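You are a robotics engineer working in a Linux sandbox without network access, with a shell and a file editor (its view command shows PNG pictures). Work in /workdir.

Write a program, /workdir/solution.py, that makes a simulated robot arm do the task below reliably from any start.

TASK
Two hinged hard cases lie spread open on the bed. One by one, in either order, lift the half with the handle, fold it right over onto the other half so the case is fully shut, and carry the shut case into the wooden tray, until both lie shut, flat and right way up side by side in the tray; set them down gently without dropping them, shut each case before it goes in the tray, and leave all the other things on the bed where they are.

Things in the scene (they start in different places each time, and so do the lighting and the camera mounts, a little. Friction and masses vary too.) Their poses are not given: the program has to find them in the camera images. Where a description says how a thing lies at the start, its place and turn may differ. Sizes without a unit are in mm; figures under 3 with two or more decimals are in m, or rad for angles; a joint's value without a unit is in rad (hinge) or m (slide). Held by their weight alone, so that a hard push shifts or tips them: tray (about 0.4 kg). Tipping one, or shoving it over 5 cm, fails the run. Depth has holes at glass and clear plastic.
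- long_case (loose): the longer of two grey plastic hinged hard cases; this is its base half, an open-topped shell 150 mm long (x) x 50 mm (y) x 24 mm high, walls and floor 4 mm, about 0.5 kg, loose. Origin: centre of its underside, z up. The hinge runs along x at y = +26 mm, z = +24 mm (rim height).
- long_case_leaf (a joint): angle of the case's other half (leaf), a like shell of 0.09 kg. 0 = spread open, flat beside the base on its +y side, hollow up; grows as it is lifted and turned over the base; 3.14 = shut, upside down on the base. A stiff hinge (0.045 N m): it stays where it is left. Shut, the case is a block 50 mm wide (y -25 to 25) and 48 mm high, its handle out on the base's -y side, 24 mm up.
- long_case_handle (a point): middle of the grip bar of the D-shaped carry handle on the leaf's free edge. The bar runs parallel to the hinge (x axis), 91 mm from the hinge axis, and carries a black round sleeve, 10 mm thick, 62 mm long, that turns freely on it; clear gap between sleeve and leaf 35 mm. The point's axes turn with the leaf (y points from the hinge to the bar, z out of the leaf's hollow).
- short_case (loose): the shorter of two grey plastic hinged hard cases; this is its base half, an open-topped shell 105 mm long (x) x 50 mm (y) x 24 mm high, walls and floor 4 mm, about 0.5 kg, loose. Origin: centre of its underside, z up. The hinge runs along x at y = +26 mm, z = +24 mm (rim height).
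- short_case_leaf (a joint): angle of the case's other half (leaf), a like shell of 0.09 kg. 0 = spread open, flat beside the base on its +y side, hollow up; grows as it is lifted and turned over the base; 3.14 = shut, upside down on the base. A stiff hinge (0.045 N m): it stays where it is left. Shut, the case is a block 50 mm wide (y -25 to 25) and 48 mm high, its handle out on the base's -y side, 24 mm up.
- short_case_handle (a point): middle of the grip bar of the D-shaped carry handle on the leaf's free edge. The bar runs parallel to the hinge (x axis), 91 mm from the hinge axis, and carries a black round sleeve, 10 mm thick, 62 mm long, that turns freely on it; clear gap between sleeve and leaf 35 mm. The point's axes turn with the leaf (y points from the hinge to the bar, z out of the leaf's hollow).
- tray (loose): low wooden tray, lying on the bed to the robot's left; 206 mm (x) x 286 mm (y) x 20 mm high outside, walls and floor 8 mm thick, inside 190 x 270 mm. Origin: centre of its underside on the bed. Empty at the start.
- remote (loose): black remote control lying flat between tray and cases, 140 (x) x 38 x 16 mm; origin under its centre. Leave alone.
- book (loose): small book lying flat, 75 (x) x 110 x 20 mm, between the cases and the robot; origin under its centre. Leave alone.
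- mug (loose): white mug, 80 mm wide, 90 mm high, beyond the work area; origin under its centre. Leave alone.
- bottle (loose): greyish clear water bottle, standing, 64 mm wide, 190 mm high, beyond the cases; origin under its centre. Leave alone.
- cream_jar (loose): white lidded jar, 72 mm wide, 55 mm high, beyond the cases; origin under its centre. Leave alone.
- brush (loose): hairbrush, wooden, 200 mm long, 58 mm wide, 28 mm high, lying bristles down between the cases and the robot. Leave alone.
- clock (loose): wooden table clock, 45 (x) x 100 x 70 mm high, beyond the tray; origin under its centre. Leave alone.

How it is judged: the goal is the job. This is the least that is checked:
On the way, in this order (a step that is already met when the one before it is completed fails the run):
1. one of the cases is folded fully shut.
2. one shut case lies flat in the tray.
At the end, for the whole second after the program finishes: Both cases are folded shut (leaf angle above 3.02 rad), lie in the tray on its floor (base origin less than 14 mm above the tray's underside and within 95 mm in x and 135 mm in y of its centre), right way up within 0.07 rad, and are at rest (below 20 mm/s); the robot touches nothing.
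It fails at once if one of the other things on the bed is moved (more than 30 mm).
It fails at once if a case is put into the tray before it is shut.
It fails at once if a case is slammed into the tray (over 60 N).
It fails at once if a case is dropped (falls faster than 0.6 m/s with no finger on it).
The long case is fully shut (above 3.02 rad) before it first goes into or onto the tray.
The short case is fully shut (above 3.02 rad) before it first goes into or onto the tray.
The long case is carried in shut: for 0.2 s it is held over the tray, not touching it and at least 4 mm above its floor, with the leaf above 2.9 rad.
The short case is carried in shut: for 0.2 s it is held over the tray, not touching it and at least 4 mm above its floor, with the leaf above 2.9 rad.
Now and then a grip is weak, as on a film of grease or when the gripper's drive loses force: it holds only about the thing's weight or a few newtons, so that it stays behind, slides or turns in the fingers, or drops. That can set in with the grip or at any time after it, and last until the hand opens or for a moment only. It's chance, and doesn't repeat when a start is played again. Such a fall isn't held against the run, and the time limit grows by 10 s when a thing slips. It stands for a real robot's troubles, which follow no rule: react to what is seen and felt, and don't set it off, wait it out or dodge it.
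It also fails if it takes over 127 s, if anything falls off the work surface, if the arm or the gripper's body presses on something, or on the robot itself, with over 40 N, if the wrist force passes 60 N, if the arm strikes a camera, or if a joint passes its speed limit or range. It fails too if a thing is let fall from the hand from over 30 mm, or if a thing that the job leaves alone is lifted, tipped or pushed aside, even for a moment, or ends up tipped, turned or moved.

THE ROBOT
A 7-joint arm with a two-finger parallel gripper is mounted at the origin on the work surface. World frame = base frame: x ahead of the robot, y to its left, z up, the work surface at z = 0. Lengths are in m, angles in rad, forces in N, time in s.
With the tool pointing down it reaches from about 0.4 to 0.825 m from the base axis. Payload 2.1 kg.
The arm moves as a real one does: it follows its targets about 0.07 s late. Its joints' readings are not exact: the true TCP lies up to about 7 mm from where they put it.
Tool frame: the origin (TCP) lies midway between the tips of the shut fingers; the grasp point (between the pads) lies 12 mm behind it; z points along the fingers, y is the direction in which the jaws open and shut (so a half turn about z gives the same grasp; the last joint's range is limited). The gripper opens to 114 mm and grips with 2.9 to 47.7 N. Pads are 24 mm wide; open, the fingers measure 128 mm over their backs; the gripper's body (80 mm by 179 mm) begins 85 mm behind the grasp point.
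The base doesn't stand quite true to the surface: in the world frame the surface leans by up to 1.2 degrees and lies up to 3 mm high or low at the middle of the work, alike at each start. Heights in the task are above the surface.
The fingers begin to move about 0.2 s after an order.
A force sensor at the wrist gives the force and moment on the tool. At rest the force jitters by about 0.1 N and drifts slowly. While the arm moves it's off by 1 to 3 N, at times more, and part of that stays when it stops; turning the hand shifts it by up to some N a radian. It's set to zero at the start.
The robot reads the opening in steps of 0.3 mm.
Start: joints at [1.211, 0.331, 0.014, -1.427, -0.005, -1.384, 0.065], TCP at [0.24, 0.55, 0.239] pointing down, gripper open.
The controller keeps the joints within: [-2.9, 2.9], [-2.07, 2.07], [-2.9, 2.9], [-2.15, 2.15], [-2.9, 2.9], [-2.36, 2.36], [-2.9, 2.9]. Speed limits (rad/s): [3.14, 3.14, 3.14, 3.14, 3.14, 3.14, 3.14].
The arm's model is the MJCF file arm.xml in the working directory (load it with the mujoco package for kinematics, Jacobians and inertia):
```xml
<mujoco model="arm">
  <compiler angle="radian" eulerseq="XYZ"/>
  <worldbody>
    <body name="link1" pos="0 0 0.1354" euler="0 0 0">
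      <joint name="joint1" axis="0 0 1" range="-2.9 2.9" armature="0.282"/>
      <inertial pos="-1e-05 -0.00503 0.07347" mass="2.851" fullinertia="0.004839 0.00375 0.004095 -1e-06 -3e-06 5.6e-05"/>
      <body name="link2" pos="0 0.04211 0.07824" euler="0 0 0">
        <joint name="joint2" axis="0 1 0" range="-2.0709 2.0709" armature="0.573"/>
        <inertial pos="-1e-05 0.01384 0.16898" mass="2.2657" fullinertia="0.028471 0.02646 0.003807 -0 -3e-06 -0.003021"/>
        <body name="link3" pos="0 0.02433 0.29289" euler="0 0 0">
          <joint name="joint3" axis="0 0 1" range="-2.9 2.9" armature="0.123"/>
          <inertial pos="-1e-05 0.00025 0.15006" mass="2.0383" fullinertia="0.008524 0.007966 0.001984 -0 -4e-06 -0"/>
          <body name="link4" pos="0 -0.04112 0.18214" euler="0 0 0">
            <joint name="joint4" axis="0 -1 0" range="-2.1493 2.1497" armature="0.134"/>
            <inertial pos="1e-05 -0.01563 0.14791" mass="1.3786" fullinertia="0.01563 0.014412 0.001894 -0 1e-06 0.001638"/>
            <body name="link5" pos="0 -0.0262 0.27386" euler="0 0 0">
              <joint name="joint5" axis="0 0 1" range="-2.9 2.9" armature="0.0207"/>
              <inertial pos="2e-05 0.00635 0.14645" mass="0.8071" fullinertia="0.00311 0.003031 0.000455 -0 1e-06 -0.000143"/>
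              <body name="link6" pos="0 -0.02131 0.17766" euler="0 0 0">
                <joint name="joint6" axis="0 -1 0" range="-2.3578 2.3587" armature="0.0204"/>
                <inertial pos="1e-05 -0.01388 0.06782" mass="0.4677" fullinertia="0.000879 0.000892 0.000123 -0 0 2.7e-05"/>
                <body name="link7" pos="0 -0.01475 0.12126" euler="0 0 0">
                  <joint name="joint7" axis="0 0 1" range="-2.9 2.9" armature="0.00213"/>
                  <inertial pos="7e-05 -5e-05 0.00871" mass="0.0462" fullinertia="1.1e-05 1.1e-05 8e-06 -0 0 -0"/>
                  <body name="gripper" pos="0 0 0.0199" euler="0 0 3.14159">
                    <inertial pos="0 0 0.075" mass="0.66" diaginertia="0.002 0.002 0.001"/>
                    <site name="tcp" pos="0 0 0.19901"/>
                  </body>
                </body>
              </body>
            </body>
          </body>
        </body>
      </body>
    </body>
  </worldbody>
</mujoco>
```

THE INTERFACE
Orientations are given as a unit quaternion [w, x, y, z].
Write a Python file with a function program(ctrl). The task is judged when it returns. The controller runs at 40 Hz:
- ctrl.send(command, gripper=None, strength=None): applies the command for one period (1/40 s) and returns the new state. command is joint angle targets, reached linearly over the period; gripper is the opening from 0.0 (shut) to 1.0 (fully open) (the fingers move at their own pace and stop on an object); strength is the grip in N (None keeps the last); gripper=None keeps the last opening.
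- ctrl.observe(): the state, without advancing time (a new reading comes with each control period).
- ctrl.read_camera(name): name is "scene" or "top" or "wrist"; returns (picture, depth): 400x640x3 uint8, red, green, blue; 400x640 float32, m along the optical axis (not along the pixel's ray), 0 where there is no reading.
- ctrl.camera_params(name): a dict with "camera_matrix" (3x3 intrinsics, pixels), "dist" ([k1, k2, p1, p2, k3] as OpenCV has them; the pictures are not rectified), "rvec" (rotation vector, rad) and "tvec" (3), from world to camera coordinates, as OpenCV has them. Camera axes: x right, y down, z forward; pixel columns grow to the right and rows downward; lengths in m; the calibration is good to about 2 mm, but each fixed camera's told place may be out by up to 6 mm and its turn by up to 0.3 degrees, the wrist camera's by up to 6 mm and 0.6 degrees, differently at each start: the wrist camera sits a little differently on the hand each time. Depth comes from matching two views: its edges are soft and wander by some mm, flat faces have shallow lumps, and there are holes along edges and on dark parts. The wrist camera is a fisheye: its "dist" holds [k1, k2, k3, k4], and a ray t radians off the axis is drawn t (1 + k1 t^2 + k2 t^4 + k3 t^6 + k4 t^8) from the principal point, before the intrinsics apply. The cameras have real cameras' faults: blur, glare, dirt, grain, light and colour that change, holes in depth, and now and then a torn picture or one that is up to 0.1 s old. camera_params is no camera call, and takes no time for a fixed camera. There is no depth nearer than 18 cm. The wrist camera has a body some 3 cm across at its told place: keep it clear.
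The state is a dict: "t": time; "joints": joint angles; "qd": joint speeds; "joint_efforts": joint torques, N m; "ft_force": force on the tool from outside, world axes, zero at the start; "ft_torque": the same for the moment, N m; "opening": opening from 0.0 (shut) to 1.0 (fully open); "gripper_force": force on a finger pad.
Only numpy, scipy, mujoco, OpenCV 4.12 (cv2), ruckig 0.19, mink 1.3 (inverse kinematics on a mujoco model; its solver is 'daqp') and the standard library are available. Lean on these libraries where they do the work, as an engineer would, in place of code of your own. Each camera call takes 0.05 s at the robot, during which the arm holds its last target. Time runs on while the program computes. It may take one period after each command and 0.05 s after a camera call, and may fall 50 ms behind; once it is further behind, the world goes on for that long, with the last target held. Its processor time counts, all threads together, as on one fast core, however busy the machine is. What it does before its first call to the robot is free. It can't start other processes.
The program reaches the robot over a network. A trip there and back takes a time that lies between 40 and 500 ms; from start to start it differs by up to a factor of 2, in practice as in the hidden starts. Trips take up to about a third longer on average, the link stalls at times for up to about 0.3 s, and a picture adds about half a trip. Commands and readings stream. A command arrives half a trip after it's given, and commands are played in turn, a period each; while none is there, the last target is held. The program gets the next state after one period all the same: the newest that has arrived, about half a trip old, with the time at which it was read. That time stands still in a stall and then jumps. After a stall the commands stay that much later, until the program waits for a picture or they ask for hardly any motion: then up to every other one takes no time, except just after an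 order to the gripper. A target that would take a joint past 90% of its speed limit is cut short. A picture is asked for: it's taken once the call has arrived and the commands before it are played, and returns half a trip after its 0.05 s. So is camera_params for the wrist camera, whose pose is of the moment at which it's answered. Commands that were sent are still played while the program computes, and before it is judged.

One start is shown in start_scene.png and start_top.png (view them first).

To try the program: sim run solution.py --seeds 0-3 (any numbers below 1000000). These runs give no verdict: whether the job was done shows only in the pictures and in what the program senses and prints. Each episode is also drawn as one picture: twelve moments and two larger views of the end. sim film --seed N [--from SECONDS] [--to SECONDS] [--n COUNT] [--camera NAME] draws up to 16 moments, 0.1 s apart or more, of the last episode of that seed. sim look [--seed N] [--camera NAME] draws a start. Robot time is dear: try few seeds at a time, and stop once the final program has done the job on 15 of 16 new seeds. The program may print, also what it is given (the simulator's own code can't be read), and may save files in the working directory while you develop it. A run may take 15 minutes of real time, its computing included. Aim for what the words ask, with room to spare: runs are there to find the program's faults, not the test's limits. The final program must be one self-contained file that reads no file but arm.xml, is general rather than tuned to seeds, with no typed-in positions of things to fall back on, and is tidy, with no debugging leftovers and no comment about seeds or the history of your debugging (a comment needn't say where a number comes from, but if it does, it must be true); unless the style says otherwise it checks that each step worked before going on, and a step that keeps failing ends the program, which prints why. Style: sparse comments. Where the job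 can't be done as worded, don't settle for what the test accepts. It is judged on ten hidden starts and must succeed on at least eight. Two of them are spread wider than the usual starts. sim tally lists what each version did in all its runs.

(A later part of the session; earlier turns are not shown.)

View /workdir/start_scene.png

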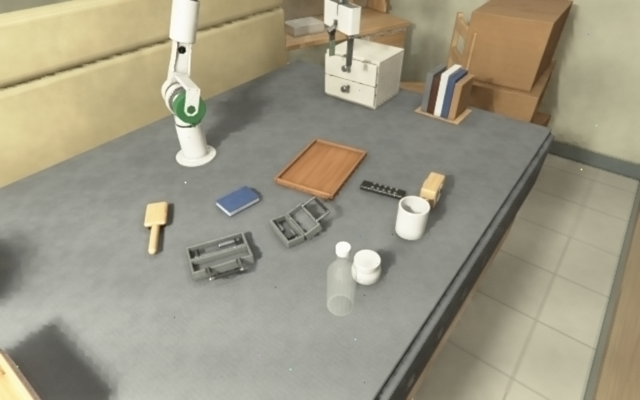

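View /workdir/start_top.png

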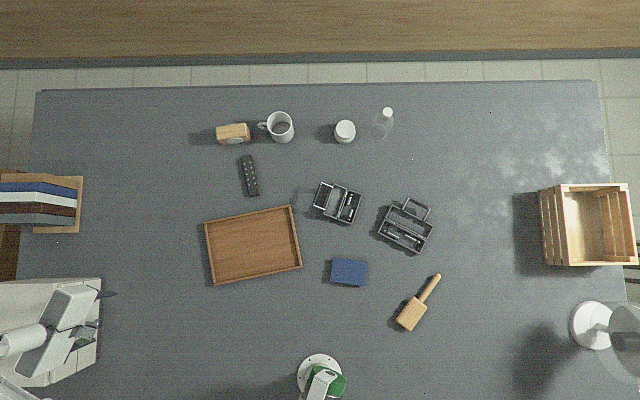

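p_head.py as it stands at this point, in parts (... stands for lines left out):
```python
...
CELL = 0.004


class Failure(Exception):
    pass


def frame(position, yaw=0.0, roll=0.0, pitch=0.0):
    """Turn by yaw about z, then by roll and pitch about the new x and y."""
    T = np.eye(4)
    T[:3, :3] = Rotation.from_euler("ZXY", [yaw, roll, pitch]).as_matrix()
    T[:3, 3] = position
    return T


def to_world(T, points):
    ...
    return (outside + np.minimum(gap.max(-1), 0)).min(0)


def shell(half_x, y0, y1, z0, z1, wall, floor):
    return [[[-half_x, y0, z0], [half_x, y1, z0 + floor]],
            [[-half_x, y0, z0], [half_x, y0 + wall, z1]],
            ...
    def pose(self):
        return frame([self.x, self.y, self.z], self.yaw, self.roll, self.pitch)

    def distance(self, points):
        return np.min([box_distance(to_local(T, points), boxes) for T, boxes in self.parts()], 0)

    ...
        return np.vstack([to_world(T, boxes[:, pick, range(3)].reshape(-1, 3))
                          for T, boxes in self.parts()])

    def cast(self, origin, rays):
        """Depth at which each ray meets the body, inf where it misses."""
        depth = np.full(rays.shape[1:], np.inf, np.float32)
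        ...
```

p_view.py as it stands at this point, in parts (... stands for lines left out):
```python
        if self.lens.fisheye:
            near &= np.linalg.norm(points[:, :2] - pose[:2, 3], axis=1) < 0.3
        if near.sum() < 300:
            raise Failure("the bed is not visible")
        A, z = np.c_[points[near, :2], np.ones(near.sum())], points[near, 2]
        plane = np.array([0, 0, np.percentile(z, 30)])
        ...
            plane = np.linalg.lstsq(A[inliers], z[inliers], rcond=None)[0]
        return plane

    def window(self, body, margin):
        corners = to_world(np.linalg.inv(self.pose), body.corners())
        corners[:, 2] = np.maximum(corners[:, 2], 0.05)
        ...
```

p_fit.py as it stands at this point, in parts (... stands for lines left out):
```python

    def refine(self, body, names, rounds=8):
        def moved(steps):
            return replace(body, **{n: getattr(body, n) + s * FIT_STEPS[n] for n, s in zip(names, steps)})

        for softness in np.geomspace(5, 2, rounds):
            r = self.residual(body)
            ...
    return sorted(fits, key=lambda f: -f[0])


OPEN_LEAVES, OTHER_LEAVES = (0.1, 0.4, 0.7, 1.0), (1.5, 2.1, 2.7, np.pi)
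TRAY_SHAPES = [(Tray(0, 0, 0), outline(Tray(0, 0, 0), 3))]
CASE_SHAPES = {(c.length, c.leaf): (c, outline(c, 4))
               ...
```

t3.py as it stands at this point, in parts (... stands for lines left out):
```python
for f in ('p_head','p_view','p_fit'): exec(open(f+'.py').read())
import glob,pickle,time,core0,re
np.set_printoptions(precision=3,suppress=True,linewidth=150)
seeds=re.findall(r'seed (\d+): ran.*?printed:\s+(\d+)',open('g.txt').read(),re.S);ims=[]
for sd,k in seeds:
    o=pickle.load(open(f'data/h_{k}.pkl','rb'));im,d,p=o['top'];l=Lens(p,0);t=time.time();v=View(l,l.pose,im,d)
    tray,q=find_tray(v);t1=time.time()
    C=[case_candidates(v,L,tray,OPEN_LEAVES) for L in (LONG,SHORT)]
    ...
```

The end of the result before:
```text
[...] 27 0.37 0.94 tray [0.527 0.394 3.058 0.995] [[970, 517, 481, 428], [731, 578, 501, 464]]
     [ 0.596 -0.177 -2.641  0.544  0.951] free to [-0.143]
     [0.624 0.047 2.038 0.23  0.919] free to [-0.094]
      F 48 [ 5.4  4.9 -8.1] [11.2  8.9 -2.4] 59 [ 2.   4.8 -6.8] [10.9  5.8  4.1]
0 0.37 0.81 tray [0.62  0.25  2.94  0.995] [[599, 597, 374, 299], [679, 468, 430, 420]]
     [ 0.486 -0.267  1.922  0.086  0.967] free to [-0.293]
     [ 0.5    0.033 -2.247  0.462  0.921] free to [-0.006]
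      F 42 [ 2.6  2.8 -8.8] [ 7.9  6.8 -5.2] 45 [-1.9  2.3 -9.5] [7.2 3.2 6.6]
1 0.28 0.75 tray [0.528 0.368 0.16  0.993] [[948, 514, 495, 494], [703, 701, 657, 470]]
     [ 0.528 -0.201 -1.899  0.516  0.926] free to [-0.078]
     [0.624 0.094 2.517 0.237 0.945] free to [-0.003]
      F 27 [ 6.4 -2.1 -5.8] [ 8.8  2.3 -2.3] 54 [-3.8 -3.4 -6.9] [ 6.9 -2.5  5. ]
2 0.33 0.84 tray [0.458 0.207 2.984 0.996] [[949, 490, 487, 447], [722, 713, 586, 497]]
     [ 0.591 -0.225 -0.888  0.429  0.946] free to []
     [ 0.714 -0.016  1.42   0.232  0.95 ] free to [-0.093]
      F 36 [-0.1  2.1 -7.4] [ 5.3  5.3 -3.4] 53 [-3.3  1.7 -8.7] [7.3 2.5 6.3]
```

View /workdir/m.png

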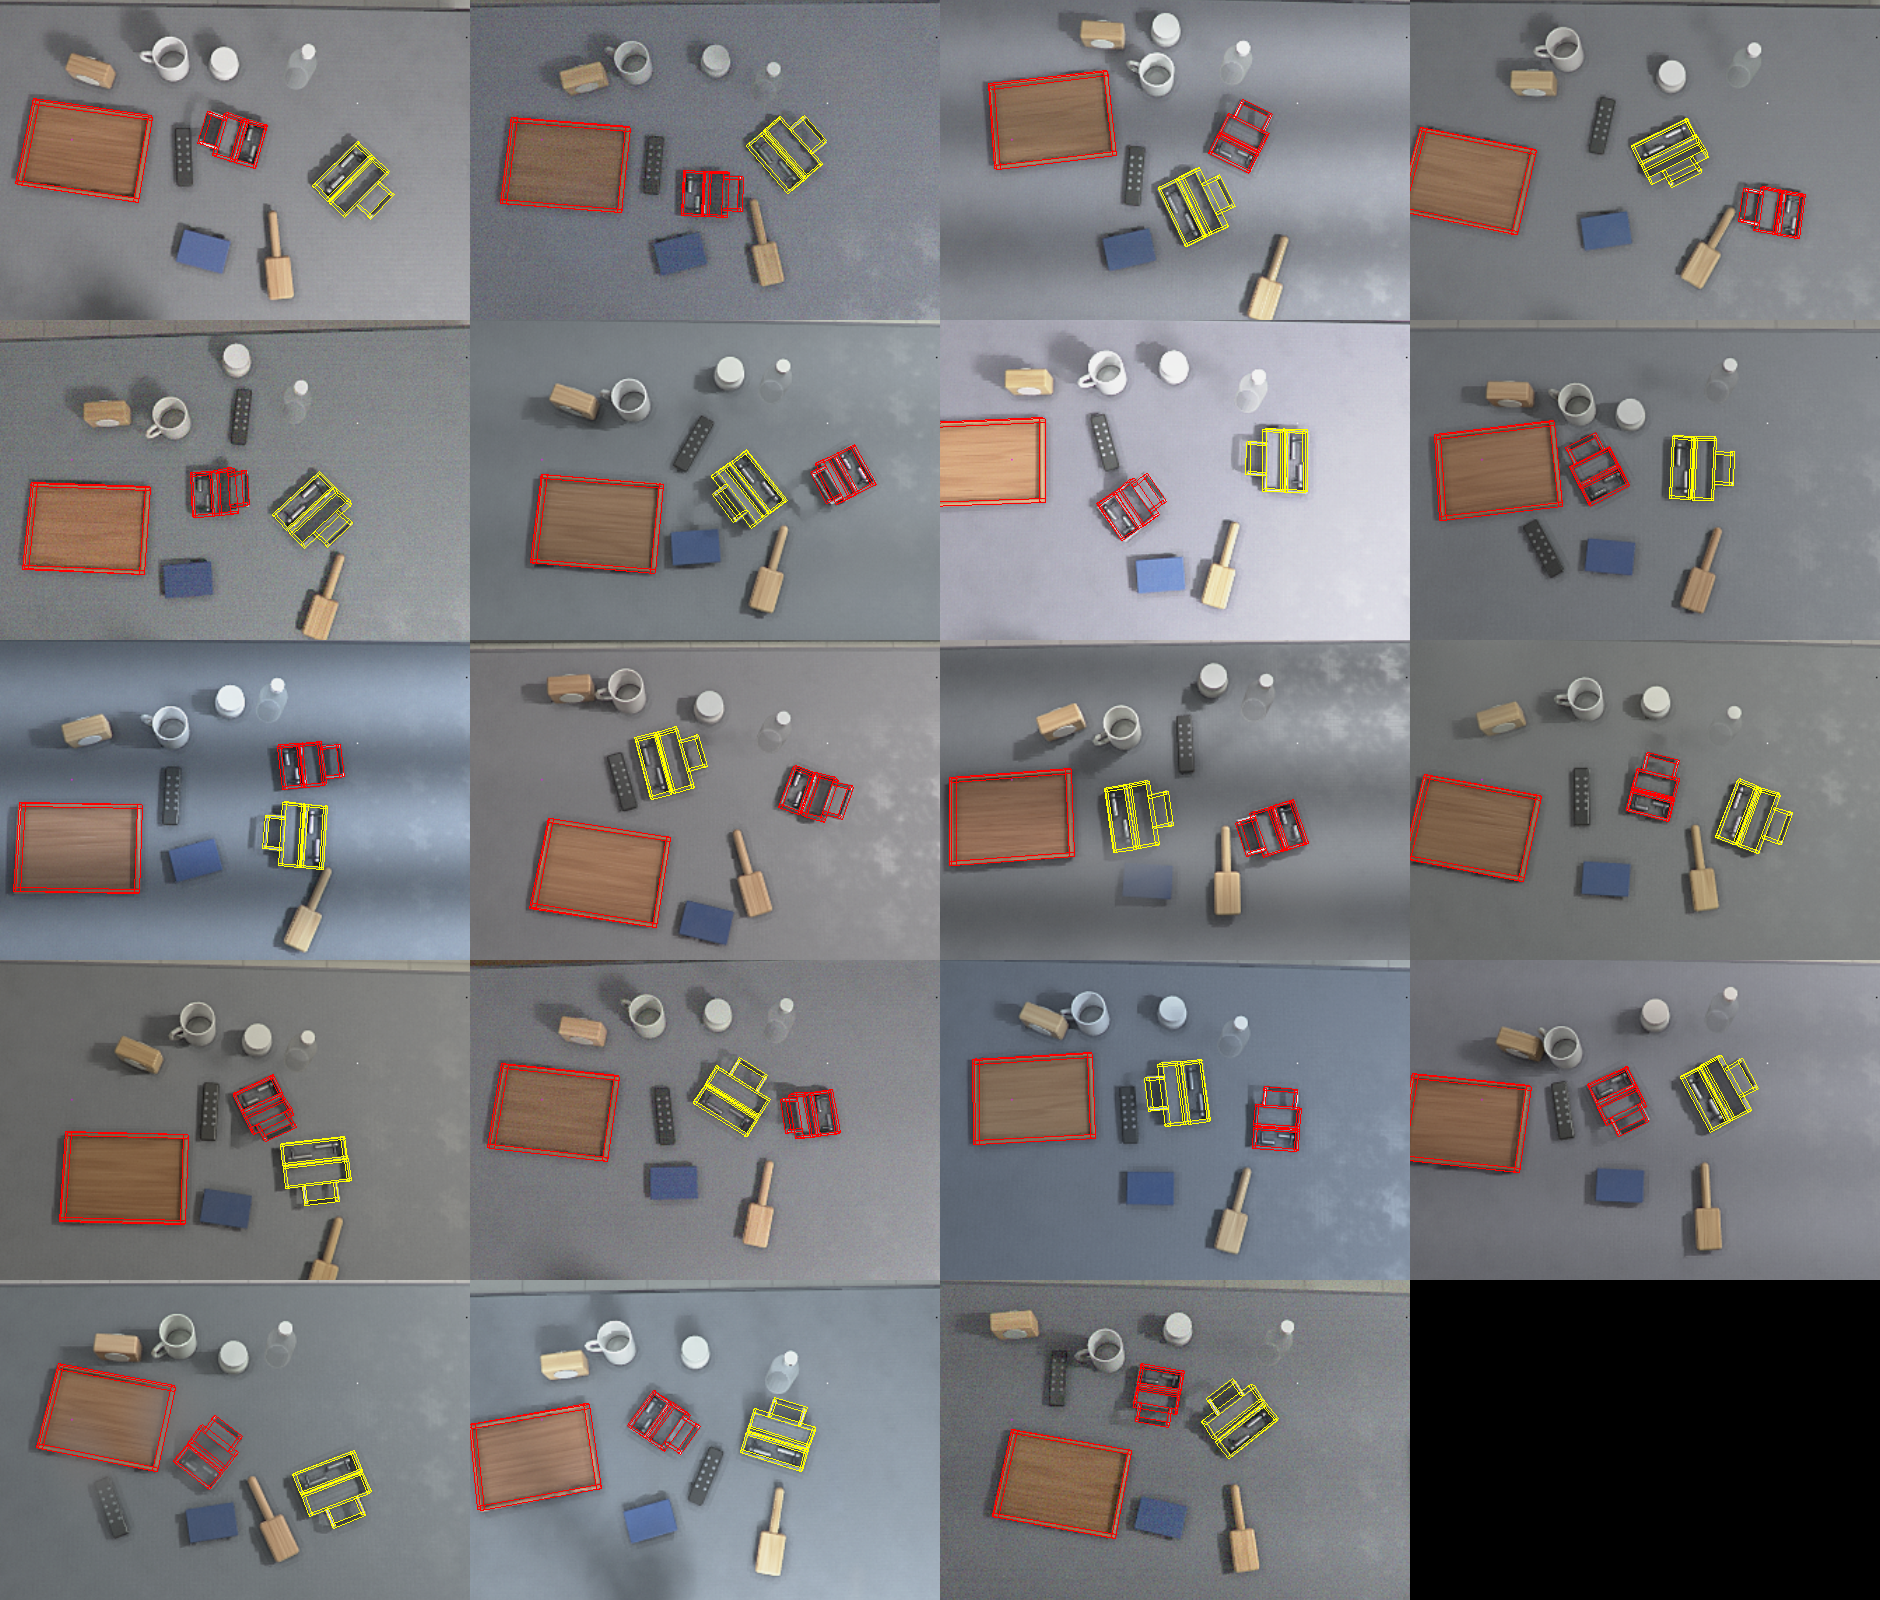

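```bash
cd /workdir; python - <<'E'
s=open('p_head.py').read()
s=s.replace('''    def cast(self''','''    def surface(self, spacing=0.007):
        return np.vstack([to_world(T, box_points(box, spacing)) for T, boxes in self.parts() for box in boxes])

    def cast(self''')
s=s.replace('''def shell(''','''def box_points(box, spacing):
    axes = [np.linspace(a, b, 2 + int((b - a) / spacing)) if b - a > spacing else [(a + b) / 2]
            for a, b in box.T]
    return np.stack(np.meshgrid(*axes), -1).reshape(-1, 3)


def shell(''')
s=s.replace('''    T = np.eye(4)
    T[:3, :3] = Rotation.from_euler("ZXY", [yaw, roll, pitch]).as_matrix()
''','''    T = np.eye(4)
    for axis, angle in ((2, yaw), (0, roll), (1, pitch)):
        if angle:
            T[:3, :3] = T[:3, :3] @ cv2.Rodrigues(np.eye(3)[axis] * angle)[0]
''')
s=s.replace('''    def distance(self''','''    def shifted(self, dx=0.0, dy=0.0, dz=0.0):
        return replace(self, x=self.x + dx, y=self.y + dy, z=self.z + dz)

    def distance(self''')
s=s.replace('''class Failure(Exception):
    pass
''','''class Failure(Exception):
    """The job cannot go on."""


class Setback(Exception):
    """A step went wrong and may be tried again."""
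''')
open('p_head.py','w').write(s)
s=open('p_view.py').read()
s=s.replace('''    def window(''','''    def bed_height(self, body):
        return float(self.plane @ [body.x, body.y, 1])

    def window(''').replace('raise Failure("the bed','raise Setback("the bed')
open('p_view.py','w').write(s)
s=open('p_fit.py').read()
s=s.replace('''            return replace(body, **{n: getattr(body, n) + s * FIT_STEPS[n] for n, s in zip(names, steps)})
''','''            return replace(body, **{n: getattr(body, n) + s * FIT_STEPS[n] for n, s in zip(names, steps)})
''')
s=s.replace('''OPEN_LEAVES, OTHER''','''def find_cases(view, tray):
    """Both open cases: the pair of fits that explains most without overlapping."""
    pairs = itertools.product(*(case_candidates(view, length, tray, OPEN_LEAVES) for length in (LONG, SHORT)))
    apart = [(g1 + g2, a, b) for (g1, a), (g2, b) in pairs
             if np.linalg.norm(to_world(a.pose, HINGE) - to_world(b.pose, HINGE)) > 0.09]
    return max(apart, key=lambda p: p[0])[1:] if apart else ()


def find_clutter(view, bodies):
    """Points on the tops and sides of all that stands on the bed but the given bodies."""
    keep = view.valid.copy()
    for body in bodies:
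        window = view.window(body, 0.03)
        depth = body.cast(view.origin, view.rays[window].transpose(2, 0, 1))
        nearest = cv2.erode(depth, cv2.getStructuringElement(cv2.MORPH_ELLIPSE, (7, 7)))
        keep[window] &= view.depth[window] < nearest - 0.02 * np.isfinite(nearest)
    points = view.points[keep & in_work_area(view.points)]
    points = points[(points[:, 2] < 0.22) & (points[:, 0] > 0.25)]
    heights = cv2.medianBlur(height_map(points), 3)

    # The clear bottle gives no depth below its cap.
    caps = points[points[:, 2] > 0.14]
    caps = caps[abs(caps[:, 1]) < 0.45]
    if len(caps) > 5:
        centre = (np.median(caps[:, :2], 0) - WORK_LOW) / CELL
        cv2.circle(heights, tuple(np.rint(centre[::-1]).astype(int).tolist()), 9, 0.19, -1)

    tops = cells(heights > 0.011, 2)
    layers = [np.c_[tops, heights[tuple(tops.T)]]]
    for z in np.arange(0.011, 0.19, 0.014):
        solid = (heights > z).astype(np.uint8)
        rim = np.argwhere(solid > cv2.erode(solid, None))
        rim = rim[rim.sum(1) % 2 == 0]
        layers.append(np.c_[rim, np.full(len(rim), z)])
    return np.vstack(layers) * [CELL, CELL, 1] + [*WORK_LOW, 0]


OPEN_LEAVES, OTHER''')
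open('p_fit.py','w').write(s)
E
cat > p_plan.py <<'E'

MARGIN = 0.009
HANDLE_GRIPS = ((0.028, PAD_DEPTH), (0.020, 0.008))
CARRY_OPENING, RELEASE_OPENING = 0.074, 0.064
TIP_HEIGHT = 0.007
DRAG_LEAF = 0.7
OVERSHUT = 0.03
STANDOFF = 0.055
BOX_CORNERS = np.array(list(itertools.product((0, 1), repeat=3)))


def hand_boxes(opening):
    """Fingers, then body, camera and wrist with some room to spare; tool frame."""
    back = opening / 2 + 0.007
    return np.array([[[-0.012, -back, -0.1], [0.012, back, 0]],
                     [[-0.048, -0.098, -0.2], [0.048, 0.098, -0.085]],
                     [[0.04, -0.025, -0.205], [0.105, 0.035, -0.152]],
                     [[-0.045, -0.045, -0.3], [0.045, 0.045, -0.2]],
                     [[-0.1, -0.1, -0.4], [0.1, 0.1, -0.28]]])


def pointing_down(flip):
    return frame([0, 0, 0], np.pi * flip, np.pi)


def backed_off(T, distance):
    return T @ frame([0, 0, -distance])


def azimuth(T):
    return np.arctan2(T[1, 3], T[0, 3])


def twist(T):
    """The tool's heading, counted from the direction away from the robot."""
    return wrap(np.arctan2(T[0, 1], -T[1, 1]) - azimuth(T))


def between(A, B, count, bulge=0.0):
    """Tool poses from A to B that go round the robot and keep the last joint off its stops."""
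    s = np.linspace(0, 1, count)
    ends = np.array([[np.hypot(*T[:2, 3]), azimuth(T), T[2, 3], twist(T) + azimuth(T)] for T in (A, B)])
    radius, angle, z, heading = (ends[0] + np.outer(s, ends[1] - ends[0])).T
    radius = radius + bulge * np.sin(np.pi * s)
    leans = Rotation.from_euler("z", -ends[:, 3:]) * Rotation.from_matrix([A[:3, :3], B[:3, :3]])
    poses = np.tile(np.eye(4), (count, 1, 1))
    poses[:, :3, :3] = (Rotation.from_euler("z", heading[:, None]) * Slerp([0, 1], leans)(s)).as_matrix()
    poses[:, :3, 3] = np.c_[radius * np.cos(angle), radius * np.sin(angle), z]
    return list(poses)


def crowding(T, boxes, points, margin=MARGIN):
    """Penalty for boxes at T that come closer than the margin to any point."""
    local = to_local(T, points)
    local = local[((local > boxes[:, 0].min(0) - margin) & (local < boxes[:, 1].max(0) + margin)).all(1)]
    if not len(local):
        return 0.0
    return 10 * (max(margin - box_distance(local, boxes).min(), 0) / MARGIN) ** 2


def hand_penalty(T, opening, points):
    """Penalty for a tool pose that is near things, near the bed or out of reach."""
    boxes = hand_boxes(opening)
    lowest = to_world(T, boxes[:2, BOX_CORNERS, range(3)].reshape(-1, 3))[:, 2].min()
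    stretch = np.linalg.norm(to_world(T, [0, 0, -0.340]) - [0, 0, 0.214])
    excess = np.array([(0.006 - lowest) / 0.003, (0.456 - stretch) / 0.006, (stretch - 0.895) / 0.01,
                       (abs(twist(T)) - 2.55) / 0.1])
    return crowding(T, boxes, points) + 10 * (np.maximum(excess, 0) ** 2).sum()


def choose(options, penalty, coupled=("flip",)):
    """Coordinate descent over {name: {value: price}}, for each setting of the coupled names."""
    known = {}

    def cost(choice):
        key = tuple(choice.values())
        if key not in known:
            known[key] = price(choice) + penalty(**choice)
        return known[key]

    def price(choice):
        return sum(options[name][value] for name, value in choice.items())

    cheapest = {name: min(prices, key=prices.get) for name, prices in options.items()}
    starts = [{**cheapest, **dict(zip(coupled, values))}
              for values in itertools.product(*(options[name] for name in coupled))]
    starts.sort(key=cost)
    best = starts[0]
    for choice in starts[:3]:
        for _ in range(3):
            before = choice
            for name in options:
                for value in options[name] if name not in coupled else ():
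                    trial = {**choice, name: value}
                    if price(trial) < cost(choice) and cost(trial) < cost(choice):
                        choice = trial
            if choice is before:
                break
        best = min(best, choice, key=cost)
        if cost(best) < 2:
            break
    return best, cost(best)


def priced(values, rate):
    return {value: rate * abs(value) for value in values}


def near(points, body, radius):
    return points[np.hypot(points[:, 0] - body.x, points[:, 1] - body.y) < radius]


def fold_stages(case, count, flip, grip, slide, pitch, roll_start, roll_end, drag):
    """Lists of (case, tool pose): an optional drag away from what is in the way, then the fold."""
    def held(state, roll):
        bar = frame(state.handle, state.yaw, roll) @ frame([slide, 0, 0], pitch=pitch)
        return state, backed_off(bar @ pointing_down(flip), -HANDLE_GRIPS[grip][1])

    stages = []
    if drag:
        few = count // 3 + 1
        stages.append([held(replace(case, leaf=a), roll_start) for a in np.linspace(case.leaf, DRAG_LEAF, few)])
        case = replace(case, leaf=DRAG_LEAF)
        stages.append([held(case.shifted(*(d * case.pose[:2, 1])), roll_start) for d in np.linspace(0, drag, few)])
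        case = stages[-1][-1][0]
    stages.append([held(replace(case, leaf=a), roll) for a, roll in
                   zip(np.linspace(case.leaf, np.pi + OVERSHUT, count), np.linspace(roll_start, roll_end, count))])
    return stages


def carry_grip(flip, pitch):
    """Tool pose in the frame of a shut case: one finger goes through the handle."""
    return frame([0, 0, TIP_HEIGHT + 0.012 * abs(np.sin(pitch))], pitch=pitch) @ pointing_down(flip) \
        @ frame([0, 0, 0])


def plan_fold(case, points, heading):
    points = near(points, case, 0.38)
    close = near(points, case, 0.22)
    leaf_points = np.vstack([box_points(box, 0.012) for box in case.parts()[1][1][:5]])
    base_points = np.vstack([box_points(box, 0.012) for box in case.parts()[0][1]])
    drag_penalty = {}

    def case_penalty(states):
        """The case's own sweep, and room for the grip that will carry it."""
        end = replace(states[-1], leaf=np.pi)
        sweep = sum(crowding(T, boxes, close, 0.005) for state in states[1:] for T, boxes in state.parts())
        return sweep + min(hand_penalty(end.pose @ carry_grip(flip, pitch), CARRY_OPENING, points) + abs(pitch)
                           for flip in (0, 1) for pitch in (0, -0.3, 0.3))

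    def penalty(**choice):
        states, poses = zip(*itertools.chain(*fold_stages(case, 7, **choice)))
        if choice["drag"] not in drag_penalty:
            drag_penalty[choice["drag"]] = case_penalty(states)
        opening = HANDLE_GRIPS[choice["grip"]][0]
        total = drag_penalty[choice["drag"]] + 0.2 * abs(twist(poses[0]) - heading)
        for T in (*poses, backed_off(poses[0], STANDOFF), backed_off(poses[-1], STANDOFF)):
            total += hand_penalty(T, opening, points)
        for i in (0, -1):
            own = np.vstack([to_world(states[i].leaf_pose, leaf_points), to_world(states[i].pose, base_points)])
            total += crowding(poses[i], hand_boxes(opening), own)
        return total

    rolls = priced((0, -0.2, 0.2, -0.4, 0.4, -0.6, 0.6), 2)
    return choose(dict(flip={0: 0, 1: 0}, roll_start=rolls, roll_end=rolls,
                       pitch=priced((0, -0.2, 0.2, -0.4, 0.4), 2),
                       drag={0: 0, **{d: 2 + 20 * d for d in (0.02, 0.035, 0.05, 0.07, 0.09)}},
                       slide=priced((0, -0.013, 0.013), 60), grip={0: 0, 1: 2}), penalty)


def slot(tray, case, side, turn, shift=0.0):
    """The shut case on one side of the tray, with its handle to -y (turn 0) or +y (turn 1)."""
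    handle_outward = (side > 0) == (turn == 1)
    x, y, _ = to_world(tray.pose, [shift, side * (0.053 if handle_outward else 0.083), 0])
    return Case(x, y, tray.yaw + np.pi * turn, TRAY_FLOOR, length=case.length, leaf=np.pi)


def carry_poses(case, target, grip, lift):
    """Tool poses: at the pick, lifted, over the slot and in it."""
    raised = Case(case.x, case.y, case.yaw, max(lift, case.z + 0.025))
    return [body.pose @ grip for body in (case, raised, replace(target, z=lift), target)]


def plan_carry(case, tray, points, clutter, sides, heading):
    load = np.array([[[-case.length / 2, -0.025, 0], [case.length / 2, 0.03, 0.048]],
                     [[-0.04, -0.07, 0.019], [0.04, -0.025, 0.029]]])
    flat_clutter = clutter[clutter[:, 2] < 0.012]

    def penalty(flip, turn, side, pitch, lift, bulge):
        grip = carry_grip(flip, pitch)
        pick, raised, over, place = carry_poses(case, slot(tray, case, side, turn), grip, lift)
        total = 0.2 * abs(twist(pick) - heading) + 0.3 * abs(twist(place) - twist(pick))
        for T in (pick, backed_off(pick, STANDOFF)):
            total += hand_penalty(T, CARRY_OPENING, points)
        for T in (place, backed_off(place, STANDOFF)):
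            total += hand_penalty(T, RELEASE_OPENING, points)
        release = np.linalg.inv(grip)
        total += crowding(place @ release, load, points[points[:, 2] > 0.022])
        for T in between(raised, over, 12, bulge):
            total += hand_penalty(T, 0.05, points) + crowding(T @ release, load, points, 0.014)
            below = to_local(T @ release, flat_clutter)
            total += 0.3 * (abs(below[:, :2]) < [case.length / 2, 0.035]).all(1).any()
        return total

    return choose(dict(flip={0: 0, 1: 0}, turn={0: 0, 1: 0}, side=sides,
                       lift={h: 25 * (h - 0.036) for h in (0.036, 0.046, 0.06, 0.075, 0.1, 0.125, 0.15, 0.21)},
                       bulge=priced((0, -0.04, 0.04, -0.08, 0.08, -0.13, 0.13), 4),
                       pitch=priced((0, -0.15, 0.15, -0.3, 0.3, -0.45, 0.45), 4)),
                  penalty, ("flip", "turn", "side"))


def plan_look(centre, yaw, height, points, heading):
    """A tool pose from which the wrist camera sees a place past the fingers."""
    def pose(flip, ahead, aside, rise):
        return frame([*centre, height + rise], yaw) @ pointing_down(flip) @ frame([-ahead, aside, 0])

    def penalty(**choice):
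        T = pose(**choice)
        return hand_penalty(T, MAX_OPENING + 0.02, points) + 0.2 * abs(twist(T) - heading) + 0.1 * abs(twist(T))

    choice, _ = choose(dict(flip={0: 0, 1: 0}, ahead={0.07: 0, 0.04: 0.5, 0.11: 0.5, 0.15: 1.5},
                            aside=priced((0, -0.04, 0.04, -0.08, 0.08), 15),
                            rise=priced((0, 0.04, 0.1), 30)), penalty)
    return pose(**choice)

E
cat > p_arm.py <<'E'

class Arm:
    def __init__(self, ctrl):
        model = mujoco.MjModel.from_xml_path("arm.xml")
        self.configuration = mink.Configuration(model)
        self.tool_task = mink.FrameTask("tcp", "site", 1.0, 0.15, lm_damping=0.01)
        self.elbow_task = mink.PostureTask(model, [0, 0, 0.005, 0, 0, 0, 0])
        self.elbow_task.set_target(np.zeros(7))
        self.limits = [mink.ConfigurationLimit(model, min_distance_from_limits=0.02)]
        self.ctrl = ctrl
        self.state = ctrl.observe()
        self.target = np.array(self.state["joints"])

    @property
    def pose(self):
        return self.forward(self.target)

    @property
    def opening(self):
        return self.state["opening"] * MAX_OPENING

    @property
    def force(self):
        return np.array(self.state["ft_force"])

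    def forward(self, joints):
        self.configuration.update(np.array(joints))
        return self.configuration.get_transform_frame_to_world("tcp", "site").as_matrix()

    def inverse(self, T, joints):
        self.configuration.update(joints)
        self.tool_task.set_target(mink.SE3.from_matrix(T))
        for _ in range(15):
            step = mink.solve_ik(self.configuration, [self.tool_task, self.elbow_task], 1.0, "daqp",
                                 1e-6, limits=self.limits)
            self.configuration.integrate_inplace(step / max(1, abs(step).max() / 0.2), 1.0)
            if abs(step).max() < 2e-3:
                break
        if np.linalg.norm(self.tool_task.compute_error(self.configuration)[:3]) > 0.008:
            raise Setback("a pose is out of reach")
        return self.configuration.q.copy()

    def send(self, joints=None, opening=None, strength=None):
        if joints is not None:
            self.target = joints
        self.state = self.ctrl.send(self.target, None if opening is None else opening / MAX_OPENING, strength)

    def hold(self, seconds):
        for _ in range(round(seconds / DT)):
            self.send()

    def settle(self):
        """Wait until the readings, which come late, show the arm at rest on its target."""
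        for _ in range(60):
            self.send()
            if abs(self.state["joints"] - self.target).max() < 0.008 and abs(self.state["qd"]).max() < 0.015:
                return

    def grip(self, opening, strength):
        """Move the fingers and return the opening at which they stop."""
        start = last = self.opening
        self.send(opening=opening, strength=strength)
        changed = self.state["t"]
        for _ in range(120):
            self.send()
            if abs(self.opening - last) > 0.0005:
                last, changed = self.opening, self.state["t"]
            still = self.state["t"] - changed
            if abs(self.opening - opening) < 0.001 or (abs(last - start) > 0.002 and still > 0.2):
                break
        return self.opening

    def follow(self, poses, speed, stop=None, ramp=0.35):
        """Move smoothly through the poses; brake and return False if stop() comes true."""
        knots, times = [self.target], [0.0]
        previous = self.pose
        for T in poses:
            joints = self.inverse(T, knots[-1])
            span = max(np.linalg.norm(T[:3, 3] - previous[:3, 3]) / speed,
                       abs(joints - knots[-1]).max() / min(1.6, 0.2 + 5 * speed))
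            if span > 0.01:
                knots.append(joints)
                times.append(times[-1] + span)
                previous = T
        if len(knots) < 2:
            return True
        path = CubicSpline(times, knots)
        clock, goal, now = ruckig.Ruckig(1, DT), ruckig.InputParameter(1), ruckig.OutputParameter(1)
        goal.current_position, goal.target_position = [0.0], [times[-1]]
        goal.max_velocity, goal.max_acceleration, goal.max_jerk = [1.0], [1 / ramp], [8 / ramp]
        finished, result = True, ruckig.Result.Working
        while result == ruckig.Result.Working:
            result = clock.update(goal, now)
            now.pass_to_input(goal)
            self.send(path(np.clip(now.new_position[0], 0, times[-1])))
            if finished and stop and stop():
                finished = False
                goal.control_interface = ruckig.ControlInterface.Velocity
                goal.max_acceleration, goal.max_jerk = [6.0], [120.0]
        return finished

    def move(self, T, speed, stop=None, bulge=0.0, ramp=0.35):
        here = self.pose
        size = np.linalg.norm(T[:3, 3] - here[:3, 3]) + 0.1 * abs(twist(T) - twist(here))
        return self.follow(between(here, T, 3 + int(size / 0.025), bulge)[1:], speed, stop, ramp)

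    def pushed(self, limit):
        """A test for whether the wrist force has changed by more than the limit since now."""
        before = self.force
        return lambda: np.linalg.norm(self.force - before) > limit

E
cat > p_job.py <<'E'

NAMES = {LONG: "long case", SHORT: "short case"}
SHUT = 3.07
HANDLE_FORCE, CARRY_FORCE = 12.0, 22.0
GOOD_FIT = 0.75
TRIES = 5


class Job:
    def __init__(self, ctrl):
        self.ctrl, self.arm = ctrl, Arm(ctrl)
        self.home = self.arm.pose
        self.top_lens = Lens(ctrl.camera_params("top"), fisheye=False)
        self.wrist_lens = Lens(ctrl.camera_params("wrist"), fisheye=True)
        self.mount = np.linalg.inv(self.arm.forward(ctrl.observe()["joints"])) @ self.wrist_lens.pose
        self.finger_offsets = []
        self.tray, self.cases, self.clutter = None, {}, None
        self.unconfirmed = {LONG, SHORT}
        self.tray_bed = self.case_bed = 0.0

    def log(self, text):
        print(f"{self.arm.state['t']:6.1f} s  {text}")

    def obstacles(self, without=None):
        bodies = [self.tray] + [case for length, case in self.cases.items() if length != without]
        points = np.vstack([self.clutter] + [body.surface() for body in bodies])
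        return points[points[:, 2] > 0.01]

    # Seeing

    def top_view(self):
        return View(self.top_lens, self.top_lens.pose, *self.ctrl.read_camera("top"))

    def wrist_view(self):
        self.arm.hold(0.2)
        picture, depth = self.ctrl.read_camera("wrist")
        self.arm.send()
        self.measure_fingers(depth)
        sideways = np.median(self.finger_offsets) if self.finger_offsets else 0.0
        pose = self.arm.forward(self.arm.state["joints"]) @ frame([0, -sideways, 0]) @ self.mount
        return View(self.wrist_lens, pose, picture, depth)

    def measure_fingers(self, depth):
        """Where the open fingertips appear tells how far the camera is off along the jaws."""
        close = (depth > 0) & (depth < 0.21) & self.wrist_lens.usable
        points = to_world(self.mount, self.wrist_lens.rays[close] * depth[close][:, None])
        offsets = []
        for side in (-1, 1):
            tip = points - [0, side * self.arm.opening / 2, -0.008]
            tip = tip[(abs(tip) < [0.022, 0.012, 0.014]).all(1)]
            if len(tip) >= 8:
                offsets.append(np.median(tip[:, 1]))
        if self.arm.opening > 0.11 and len(offsets) == 2 and np.ptp(offsets) < 0.004:
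            self.finger_offsets.append(np.mean(offsets))

    def survey(self):
        for _ in range(TRIES):
            view = self.top_view()
            tray, quality = find_tray(view)
            cases = find_cases(view, tray)
            if quality > 0.85 and cases and all(Match(view, c).quality(c) > 0.8 for c in cases):
                self.tray, self.cases = tray, {c.length: c for c in cases}
                self.clutter = find_clutter(view, [tray, *cases])
                return
        raise Failure("the tray and the two cases were not found")

    def realign(self, believed, seen):
        """Shift all that only the top camera has seen to agree with the wrist camera."""
        dx, dy = seen.x - believed.x, seen.y - believed.y
        self.clutter = self.clutter + [dx, dy, 0]
        for length in self.unconfirmed:
            self.cases[length] = self.cases[length].shifted(dx, dy)

    def look_at(self, centre, yaw, height):
        self.travel(plan_look(centre, yaw, height, self.obstacles(), twist(self.arm.pose)), MAX_OPENING)

    def inspect_tray(self):
        self.look_at([self.tray.x, self.tray.y], self.tray.yaw, 0.15)
        for _ in range(TRIES):
            view = self.wrist_view()
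            match = Match(view, self.tray, self.cases.values(), 0.03)
            tray = match.refine(self.tray, ("x", "y", "yaw"), 6)
            if match.quality(tray) > GOOD_FIT:
                self.realign(self.tray, tray)
                self.tray, self.tray_bed = tray, view.bed_height(tray)
                return
        raise Failure("the wrist camera does not find the tray")

    def fit_case(self, view, guess):
        others = [self.tray] + [c for c in self.cases.values() if c.length != guess.length]
        match = Match(view, guess, others, 0.03)
        case = match.refine(guess, ("x", "y", "yaw", "leaf"))
        return case, match.quality(case)

    def inspect(self, length):
        guess = self.cases[length]
        centre = to_world(guess.pose, [0, 0.035 if guess.leaf < 1.5 else -0.01, 0])
        self.look_at(centre[:2], guess.yaw, max(0.115, guess.handle[2] + 0.04))
        for _ in range(3):
            view = self.wrist_view()
            case, quality = self.fit_case(view, guess)
            self.log(f"{NAMES[length]} at ({case.x:.4f}, {case.y:.4f}), yaw {wrap(case.yaw):.3f}, "
                     f"leaf {case.leaf:.3f}, fit {quality:.2f}")
            if quality > GOOD_FIT:
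                if length in self.unconfirmed:
                    self.realign(guess, case)
                    self.unconfirmed.remove(length)
                self.cases[length], self.case_bed = case, view.bed_height(case)
                return case
        raise Failure(f"the {NAMES[length]} is lost")

    # Acting

    def travel(self, goal, opening):
        """Move the empty hand, straight if that is clear and otherwise over the top."""
        arm, points = self.arm, self.obstacles()
        here, width = arm.pose, max(opening, arm.opening)

        def route(height):
            up, over = here.copy(), goal.copy()
            up[2, 3], over[2, 3] = max(height, here[2, 3]), max(height, goal[2, 3])
            return [here, up, over, goal]

        def penalty(height):
            stops = route(height)
            return 10 * height + sum(hand_penalty(T, width + 0.01, points) for T in between(stops[1], stops[2], 12)[1:-1])

        arm.send(opening=opening)
        for T in route(min((0.0, 0.12, 0.16, 0.24), key=penalty))[1:]:
            arm.move(T, 0.35, ramp=0.4)

    def reach_in(self, T, opening):
        arm = self.arm
        self.travel(backed_off(T, STANDOFF), opening)
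        arm.grip(opening, HANDLE_FORCE)
        blocked = arm.pushed(8)
        clear = arm.move(backed_off(T, 0.012), 0.07, blocked) and arm.move(T, 0.025, blocked, ramp=0.15)
        arm.settle()
        if not clear or blocked():
            arm.move(backed_off(T, STANDOFF), 0.1)
            raise Setback("the fingers met something on the way in")

    def let_go(self, opening):
        self.arm.grip(opening, HANDLE_FORCE)
        self.arm.move(backed_off(self.arm.pose, STANDOFF + 0.005), 0.15)

    def fold(self, case):
        arm = self.arm
        choice, cost = plan_fold(case, self.obstacles(case.length), twist(arm.pose))
        self.log(f"folding the {NAMES[case.length]} {choice} {cost:.1f}")
        opening = HANDLE_GRIPS[choice["grip"]][0]
        stages = fold_stages(case.shifted(dz=self.case_bed), 24, **choice)
        self.reach_in(stages[0][0][1], opening)
        try:
            strained = arm.pushed(25)
            if not 0.006 < arm.grip(0, HANDLE_FORCE) < 0.014:
                raise Setback("the handle is not between the fingers")
            for stage in stages:
                states, poses = zip(*stage)
                done = arm.follow(poses[1:], 0.085, lambda: arm.opening < 0.005 or strained(), ramp=0.5)
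                self.cases[case.length] = replace(states[-1], z=case.z, leaf=min(states[-1].leaf, np.pi))
                if not done:
                    raise Setback("the handle slipped or jammed")
            arm.hold(0.1)
        finally:
            self.let_go(opening)

    def carry(self, case):
        arm = self.arm
        sides = {-1: 0.0, 1: 0.0}
        choice, cost = plan_carry(case, self.tray, self.obstacles(case.length), self.clutter, sides, twist(arm.pose))
        self.log(f"carrying the {NAMES[case.length]} {choice} {cost:.1f}")
        target = slot(self.tray, case, choice["side"], choice["turn"])
        pick, raised, over, place = carry_poses(case.shifted(dz=self.case_bed), target.shifted(dz=self.tray_bed),
                                                carry_grip(choice["flip"], choice["pitch"]), choice["lift"])
        self.reach_in(pick, CARRY_OPENING)
        try:
            if not 0.046 < arm.grip(0, CARRY_FORCE) < 0.058:
                raise Setback("the case is not between the fingers")
            lost = lambda: arm.opening < 0.044
            if not (arm.move(raised, 0.08, lost) and arm.move(over, 0.2, lost, choice["bulge"], 0.6)):
                raise Setback("the case slipped out")
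            arm.settle()
            self.cases[case.length] = target
            before = arm.force[2]
            landed = lambda: arm.force[2] - before > 5
            if arm.move(frame([0, 0, 0.005]) @ place, 0.025, landed, ramp=0.15):
                arm.move(frame([0, 0, -0.008]) @ place, 0.006, landed, ramp=0.1)
        finally:
            self.let_go(RELEASE_OPENING)

    def in_tray(self, case):
        base = to_local(self.tray.pose, case.corners()[:40])
        return (abs(base[:, :2]) < TRAY_HALF - 0.005).all() and base[:, 2].max() < TRAY_FLOOR + 0.028

    def stow(self, length):
        tries = {self.fold: 0, self.carry: 0}
        while True:
            case = self.inspect(length)
            if case.leaf > SHUT and self.in_tray(case):
                return
            step = self.carry if case.leaf > SHUT else self.fold
            tries[step] += 1
            if tries[step] > TRIES:
                raise Failure(f"could not {step.__name__} the {NAMES[length]} in {TRIES} tries")
            try:
                step(case)
            except Setback as setback:
                self.log(setback)

    def run(self):
        self.survey()
        self.inspect_tray()
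        difficulty = {length: plan_fold(case, self.obstacles(length), 0.0)[1] + 3 * abs(case.y - self.tray.y)
                      for length, case in self.cases.items()}
        for length in sorted(difficulty, key=difficulty.get):
            self.stow(length)
        self.log("both cases lie shut in the tray")


def program(ctrl):
    try:
        Job(ctrl).run()
    except (Failure, Setback) as reason:
        print(f"Stopped: {reason}")
E
cat > p_dev.py <<'E'

_program=program
def program(ctrl):
    import pickle,time
    class C:
        st=[];im=[];par={}
        def observe(s):return ctrl.observe()
        def camera_params(s,n):
            s.par[n]=ctrl.camera_params(n);return s.par[n]
        def send(s,q,g=None,f=None):
            r=ctrl.send(q,g,f);s.st.append((np.array(q),g,f,r));return r
        def read_camera(s,n):
            r=ctrl.read_camera(n);s.im.append((n,r,ctrl.observe()));return r
    c=C()
    try:_program(c)
    finally:
        k=int(abs(c.par['top']['tvec']).sum()*1e7);print('key',k)
        pickle.dump((c.st,c.im,c.par),open('data/r_%d.pkl'%k,'wb'))
E
cat > build.sh <<'E'
cat p_head.py p_view.py p_fit.py p_plan.py p_arm.py p_job.py > solution.py; cat solution.py p_dev.py > devrun.py
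E
sh build.sh
cat > t4.py <<'E'
from solution import *
import glob,pickle,time,re
np.set_printoptions(precision=3,suppress=True,linewidth=150)
seeds=re.findall(r'seed (\d+): ran.*?printed:\s+(\d+)',open('g.txt').read(),re.S)
f=lambda c:' '.join(f'{k}={v}' for k,v in c[0].items() if v)+' -> %.1f'%c[1]
for sd,k in seeds:
    o=pickle.load(open(f'data/h_{k}.pkl','rb'));im,d,p=o['top'];l=Lens(p,0);v=View(l,l.pose,im,d)
    j=Job.__new__(Job);j.tray,q=find_tray(v);j.cases={c.length:c for c in find_cases(v,j.tray)};j.clutter=find_clutter(v,[j.tray,*j.cases.values()])
    t=time.time();D={L:plan_fold(c,j.obstacles(L),0)[1]+3*abs(c.y-j.tray.y) for L,c in j.cases.items()}
    print(sd,len(j.clutter),j.clutter[:,2].max(),D,'%.2fs'%(time.time()-t))
    for L in sorted(D,key=D.get):
        c=j.cases[L];t=time.time();a=plan_fold(c,j.obstacles(L),0);t1=time.time();c=replace(fold_stages(c,5,**a[0])[-1][-1][0],leaf=np.pi)
        b=plan_carry(c,j.tray,j.obstacles(L),j.clutter,{-1:0,1:0},0);j.cases[L]=slot(j.tray,c,b[0]['side'],b[0]['turn'])
        print('   ',L,f(a),'|',f(b),'%.2f %.2f'%(t1-t,time.time()-t1))
E
OMP_NUM_THREADS=1 python t4.py
```

```text
12 2299 0.1899999976158142 {0.15: np.float64(1.8526797728831368), 0.105: np.float64(1.2440130183462819)} 0.04s
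    0.105  -> 0.1 | turn=1 side=1 lift=0.036 -> 1.1 0.02 0.20
    0.15 flip=1 -> 0.0 | flip=1 side=-1 lift=0.075 -> 2.1 0.02 0.77
13 2155 0.1899999976158142 {0.15: np.float64(2.042785261116932), 0.105: np.float64(3.3510764472735337)} 0.59s
    0.15 flip=1 -> 0.5 | flip=1 turn=1 side=-1 lift=0.075 -> 2.5 0.04 0.45
    0.105 flip=1 drag=0.02 -> 2.4 | flip=1 side=1 lift=0.046 -> 1.9 0.43 0.19
14 2114 0.1899999976158142 {0.15: np.float64(4.202485159512611), 0.105: np.float64(7.6536206579417065)} 0.83s
    0.15 flip=1 roll_end=-0.4 grip=1 -> 3.3 | flip=1 turn=1 side=1 lift=0.036 bulge=-0.04 pitch=-0.15 -> 2.4 0.43 0.73
    0.105 pitch=0.2 slide=-0.013 -> 1.5 | side=-1 lift=0.075 -> 1.8 0.16 0.13
15 2298 0.1899999976158142 {0.15: np.float64(1.5793109436777257), 0.105: np.float64(2.3825871727160224)} 0.03s
    0.15 flip=1 -> 0.2 | flip=1 side=-1 lift=0.036 bulge=-0.13 -> 0.7 0.02 0.13
    0.105  -> 0.1 | turn=1 side=1 lift=0.036 bulge=0.04 -> 1.0 0.01 0.24
16 2113 0.1899999976158142 {0.15: np.float64(1.609903961403705), 0.105: np.float64(0.8607406906521434)} 0.03s
    0.105 flip=1 -> 0.0 | flip=1 side=1 lift=0.036 -> 0.2 0.01 0.06
    0.15 flip=1 -> 0.1 | flip=1 turn=1 side=-1 lift=0.075 -> 1.9 0.01 0.17
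17 2242 0.1899999976158142 {0.15: np.float64(1.2797935036055812), 0.105: np.float64(1.995463876659102)} 0.03s
    0.15  -> 0.2 | flip=1 side=1 lift=0.036 -> 1.0 0.02 0.19
    0.105  -> 0.2 | side=-1 lift=0.075 bulge=-0.08 -> 1.9 0.02 0.83
18 2305 0.1899999976158142 {0.15: np.float64(2.320241610727273), 0.105: np.float64(1.1056694629673502)} 0.04s
    0.105 flip=1 -> 0.1 | flip=1 turn=1 side=1 lift=0.036 bulge=0.08 -> 1.0 0.02 0.22
    0.15  -> 0.1 | side=-1 lift=0.21 bulge=-0.04 -> 5.8 0.02 0.97
19 2196 0.1899999976158142 {0.15: np.float64(1.3816509953605647), 0.105: np.float64(1.0110932698522999)} 0.03s
    0.105  -> 0.2 | side=1 lift=0.036 -> 0.4 0.02 0.13
    0.15 flip=1 -> 0.1 | flip=1 turn=1 side=-1 lift=0.036 bulge=-0.04 -> 0.3 0.02 0.22
20 2175 0.1899999976158142 {0.15: np.float64(1.6964175422398595), 0.105: np.float64(2.866950959135179)} 0.17s
    0.15  -> 0.0 | side=1 lift=0.046 -> 1.0 0.02 0.17
    0.105 flip=1 roll_end=0.2 -> 1.4 | flip=1 turn=1 side=-1 lift=0.036 bulge=0.04 pitch=0.15 -> 1.7 0.14 0.40
21 2330 0.1899999976158142 {0.15: np.float64(3.124657746264583), 0.105: np.float64(5.06773837020541)} 1.03s
    0.15 flip=1 drag=0.035 -> 2.8 | flip=1 side=-1 lift=0.036 bulge=-0.13 -> 1.4 0.54 0.17
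    0.105 flip=1 roll_end=-0.2 -> 3.7 | flip=1 turn=1 side=1 lift=0.036 pitch=0.15 -> 34.2 0.46 0.90
22 2313 0.1899999976158142 {0.15: np.float64(0.8059968631895685), 0.105: np.float64(2.080523043700807)} 0.03s
    0.15 flip=1 -> 0.0 | flip=1 turn=1 side=-1 lift=0.036 -> 0.1 0.01 0.06
    0.105  -> 0.1 | turn=1 side=1 lift=0.075 bulge=-0.04 -> 1.8 0.01 0.22
23 2314 0.1899999976158142 {0.15: np.float64(1.955428915794496), 0.105: np.float64(1.5623297137881407)} 0.03s
    0.105 flip=1 -> 0.3 | flip=1 turn=1 side=-1 lift=0.036 -> 1.4 0.02 0.21
    0.15 flip=1 -> 0.1 | flip=1 side=1 lift=0.036 -> 1.8 0.02 0.18
24 2052 0.1899999976158142 {0.15: np.float64(2.7769614690819235), 0.105: np.float64(1.3687875186005045)} 0.15s
    0.105  -> 0.5 | turn=1 side=1 lift=0.036 -> 1.8 0.05 0.18
    0.15 flip=1 -> 0.4 | flip=1 turn=1 side=-1 lift=0.046 bulge=-0.04 -> 2.3 0.01 0.58
25 2280 0.1899999976158142 {0.15: np.float64(2.279213724182327), 0.105: np.float64(2.0466476645528253)} 0.04s
    0.105  -> 0.1 | turn=1 side=1 lift=0.075 -> 1.8 0.01 0.42
    0.15 flip=1 roll_start=0.4 -> 1.0 | flip=1 side=-1 lift=0.075 bulge=0.04 -> 2.8 0.03 0.51
26 2206 0.1899999976158142 {0.15: np.float64(3.9833299736317764), 0.105: np.float64(1.9860019754460532)} 0.58s
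    0.105  -> 0.2 | side=1 lift=0.075 -> 1.7 0.01 0.14
    0.15 roll_end=-0.4 grip=1 -> 2.8 | side=-1 lift=0.036 bulge=0.04 -> 1.6 0.60 0.28
27 2087 0.1899999976158142 {0.15: np.float64(1.8914842492515), 0.105: np.float64(1.2597892962502986)} 0.03s
    0.105 flip=1 -> 0.2 | flip=1 side=1 lift=0.075 -> 3.2 0.02 0.46
    0.15 flip=1 -> 0.2 | flip=1 turn=1 side=-1 lift=0.075 bulge=-0.04 -> 2.7 0.02 0.79
0 2278 0.1899999976158142 {0.15: np.float64(1.6589952874843121), 0.105: np.float64(12.108079587835638)} 0.30s
    0.15 flip=1 -> 0.1 | flip=1 side=-1 lift=0.1 -> 2.1 0.01 0.47
    0.105 flip=1 -> 11.5 | flip=1 side=1 lift=0.036 bulge=0.04 pitch=-0.45 -> 10.5 0.33 0.74
1 2233 0.1899999976158142 {0.15: np.float64(4.246031179785581), 0.105: np.float64(0.9478018257448746)} 0.19s
    0.105 flip=1 -> 0.1 | flip=1 turn=1 side=1 lift=0.036 -> 0.2 0.01 0.06
    0.15 roll_start=0.6 pitch=0.4 -> 2.5 | flip=1 turn=1 side=-1 lift=0.036 -> 1.2 0.17 0.12
2 2239 0.1899999976158142 {0.15: np.float64(1.428533977291973), 0.105: np.float64(0.9530129992136179)} 0.04s
    0.105  -> 0.3 | turn=1 side=1 lift=0.036 -> 1.5 0.02 0.16
    0.15  -> 0.1 | turn=1 side=-1 lift=0.075 bulge=-0.04 -> 1.3 0.02 0.30
```

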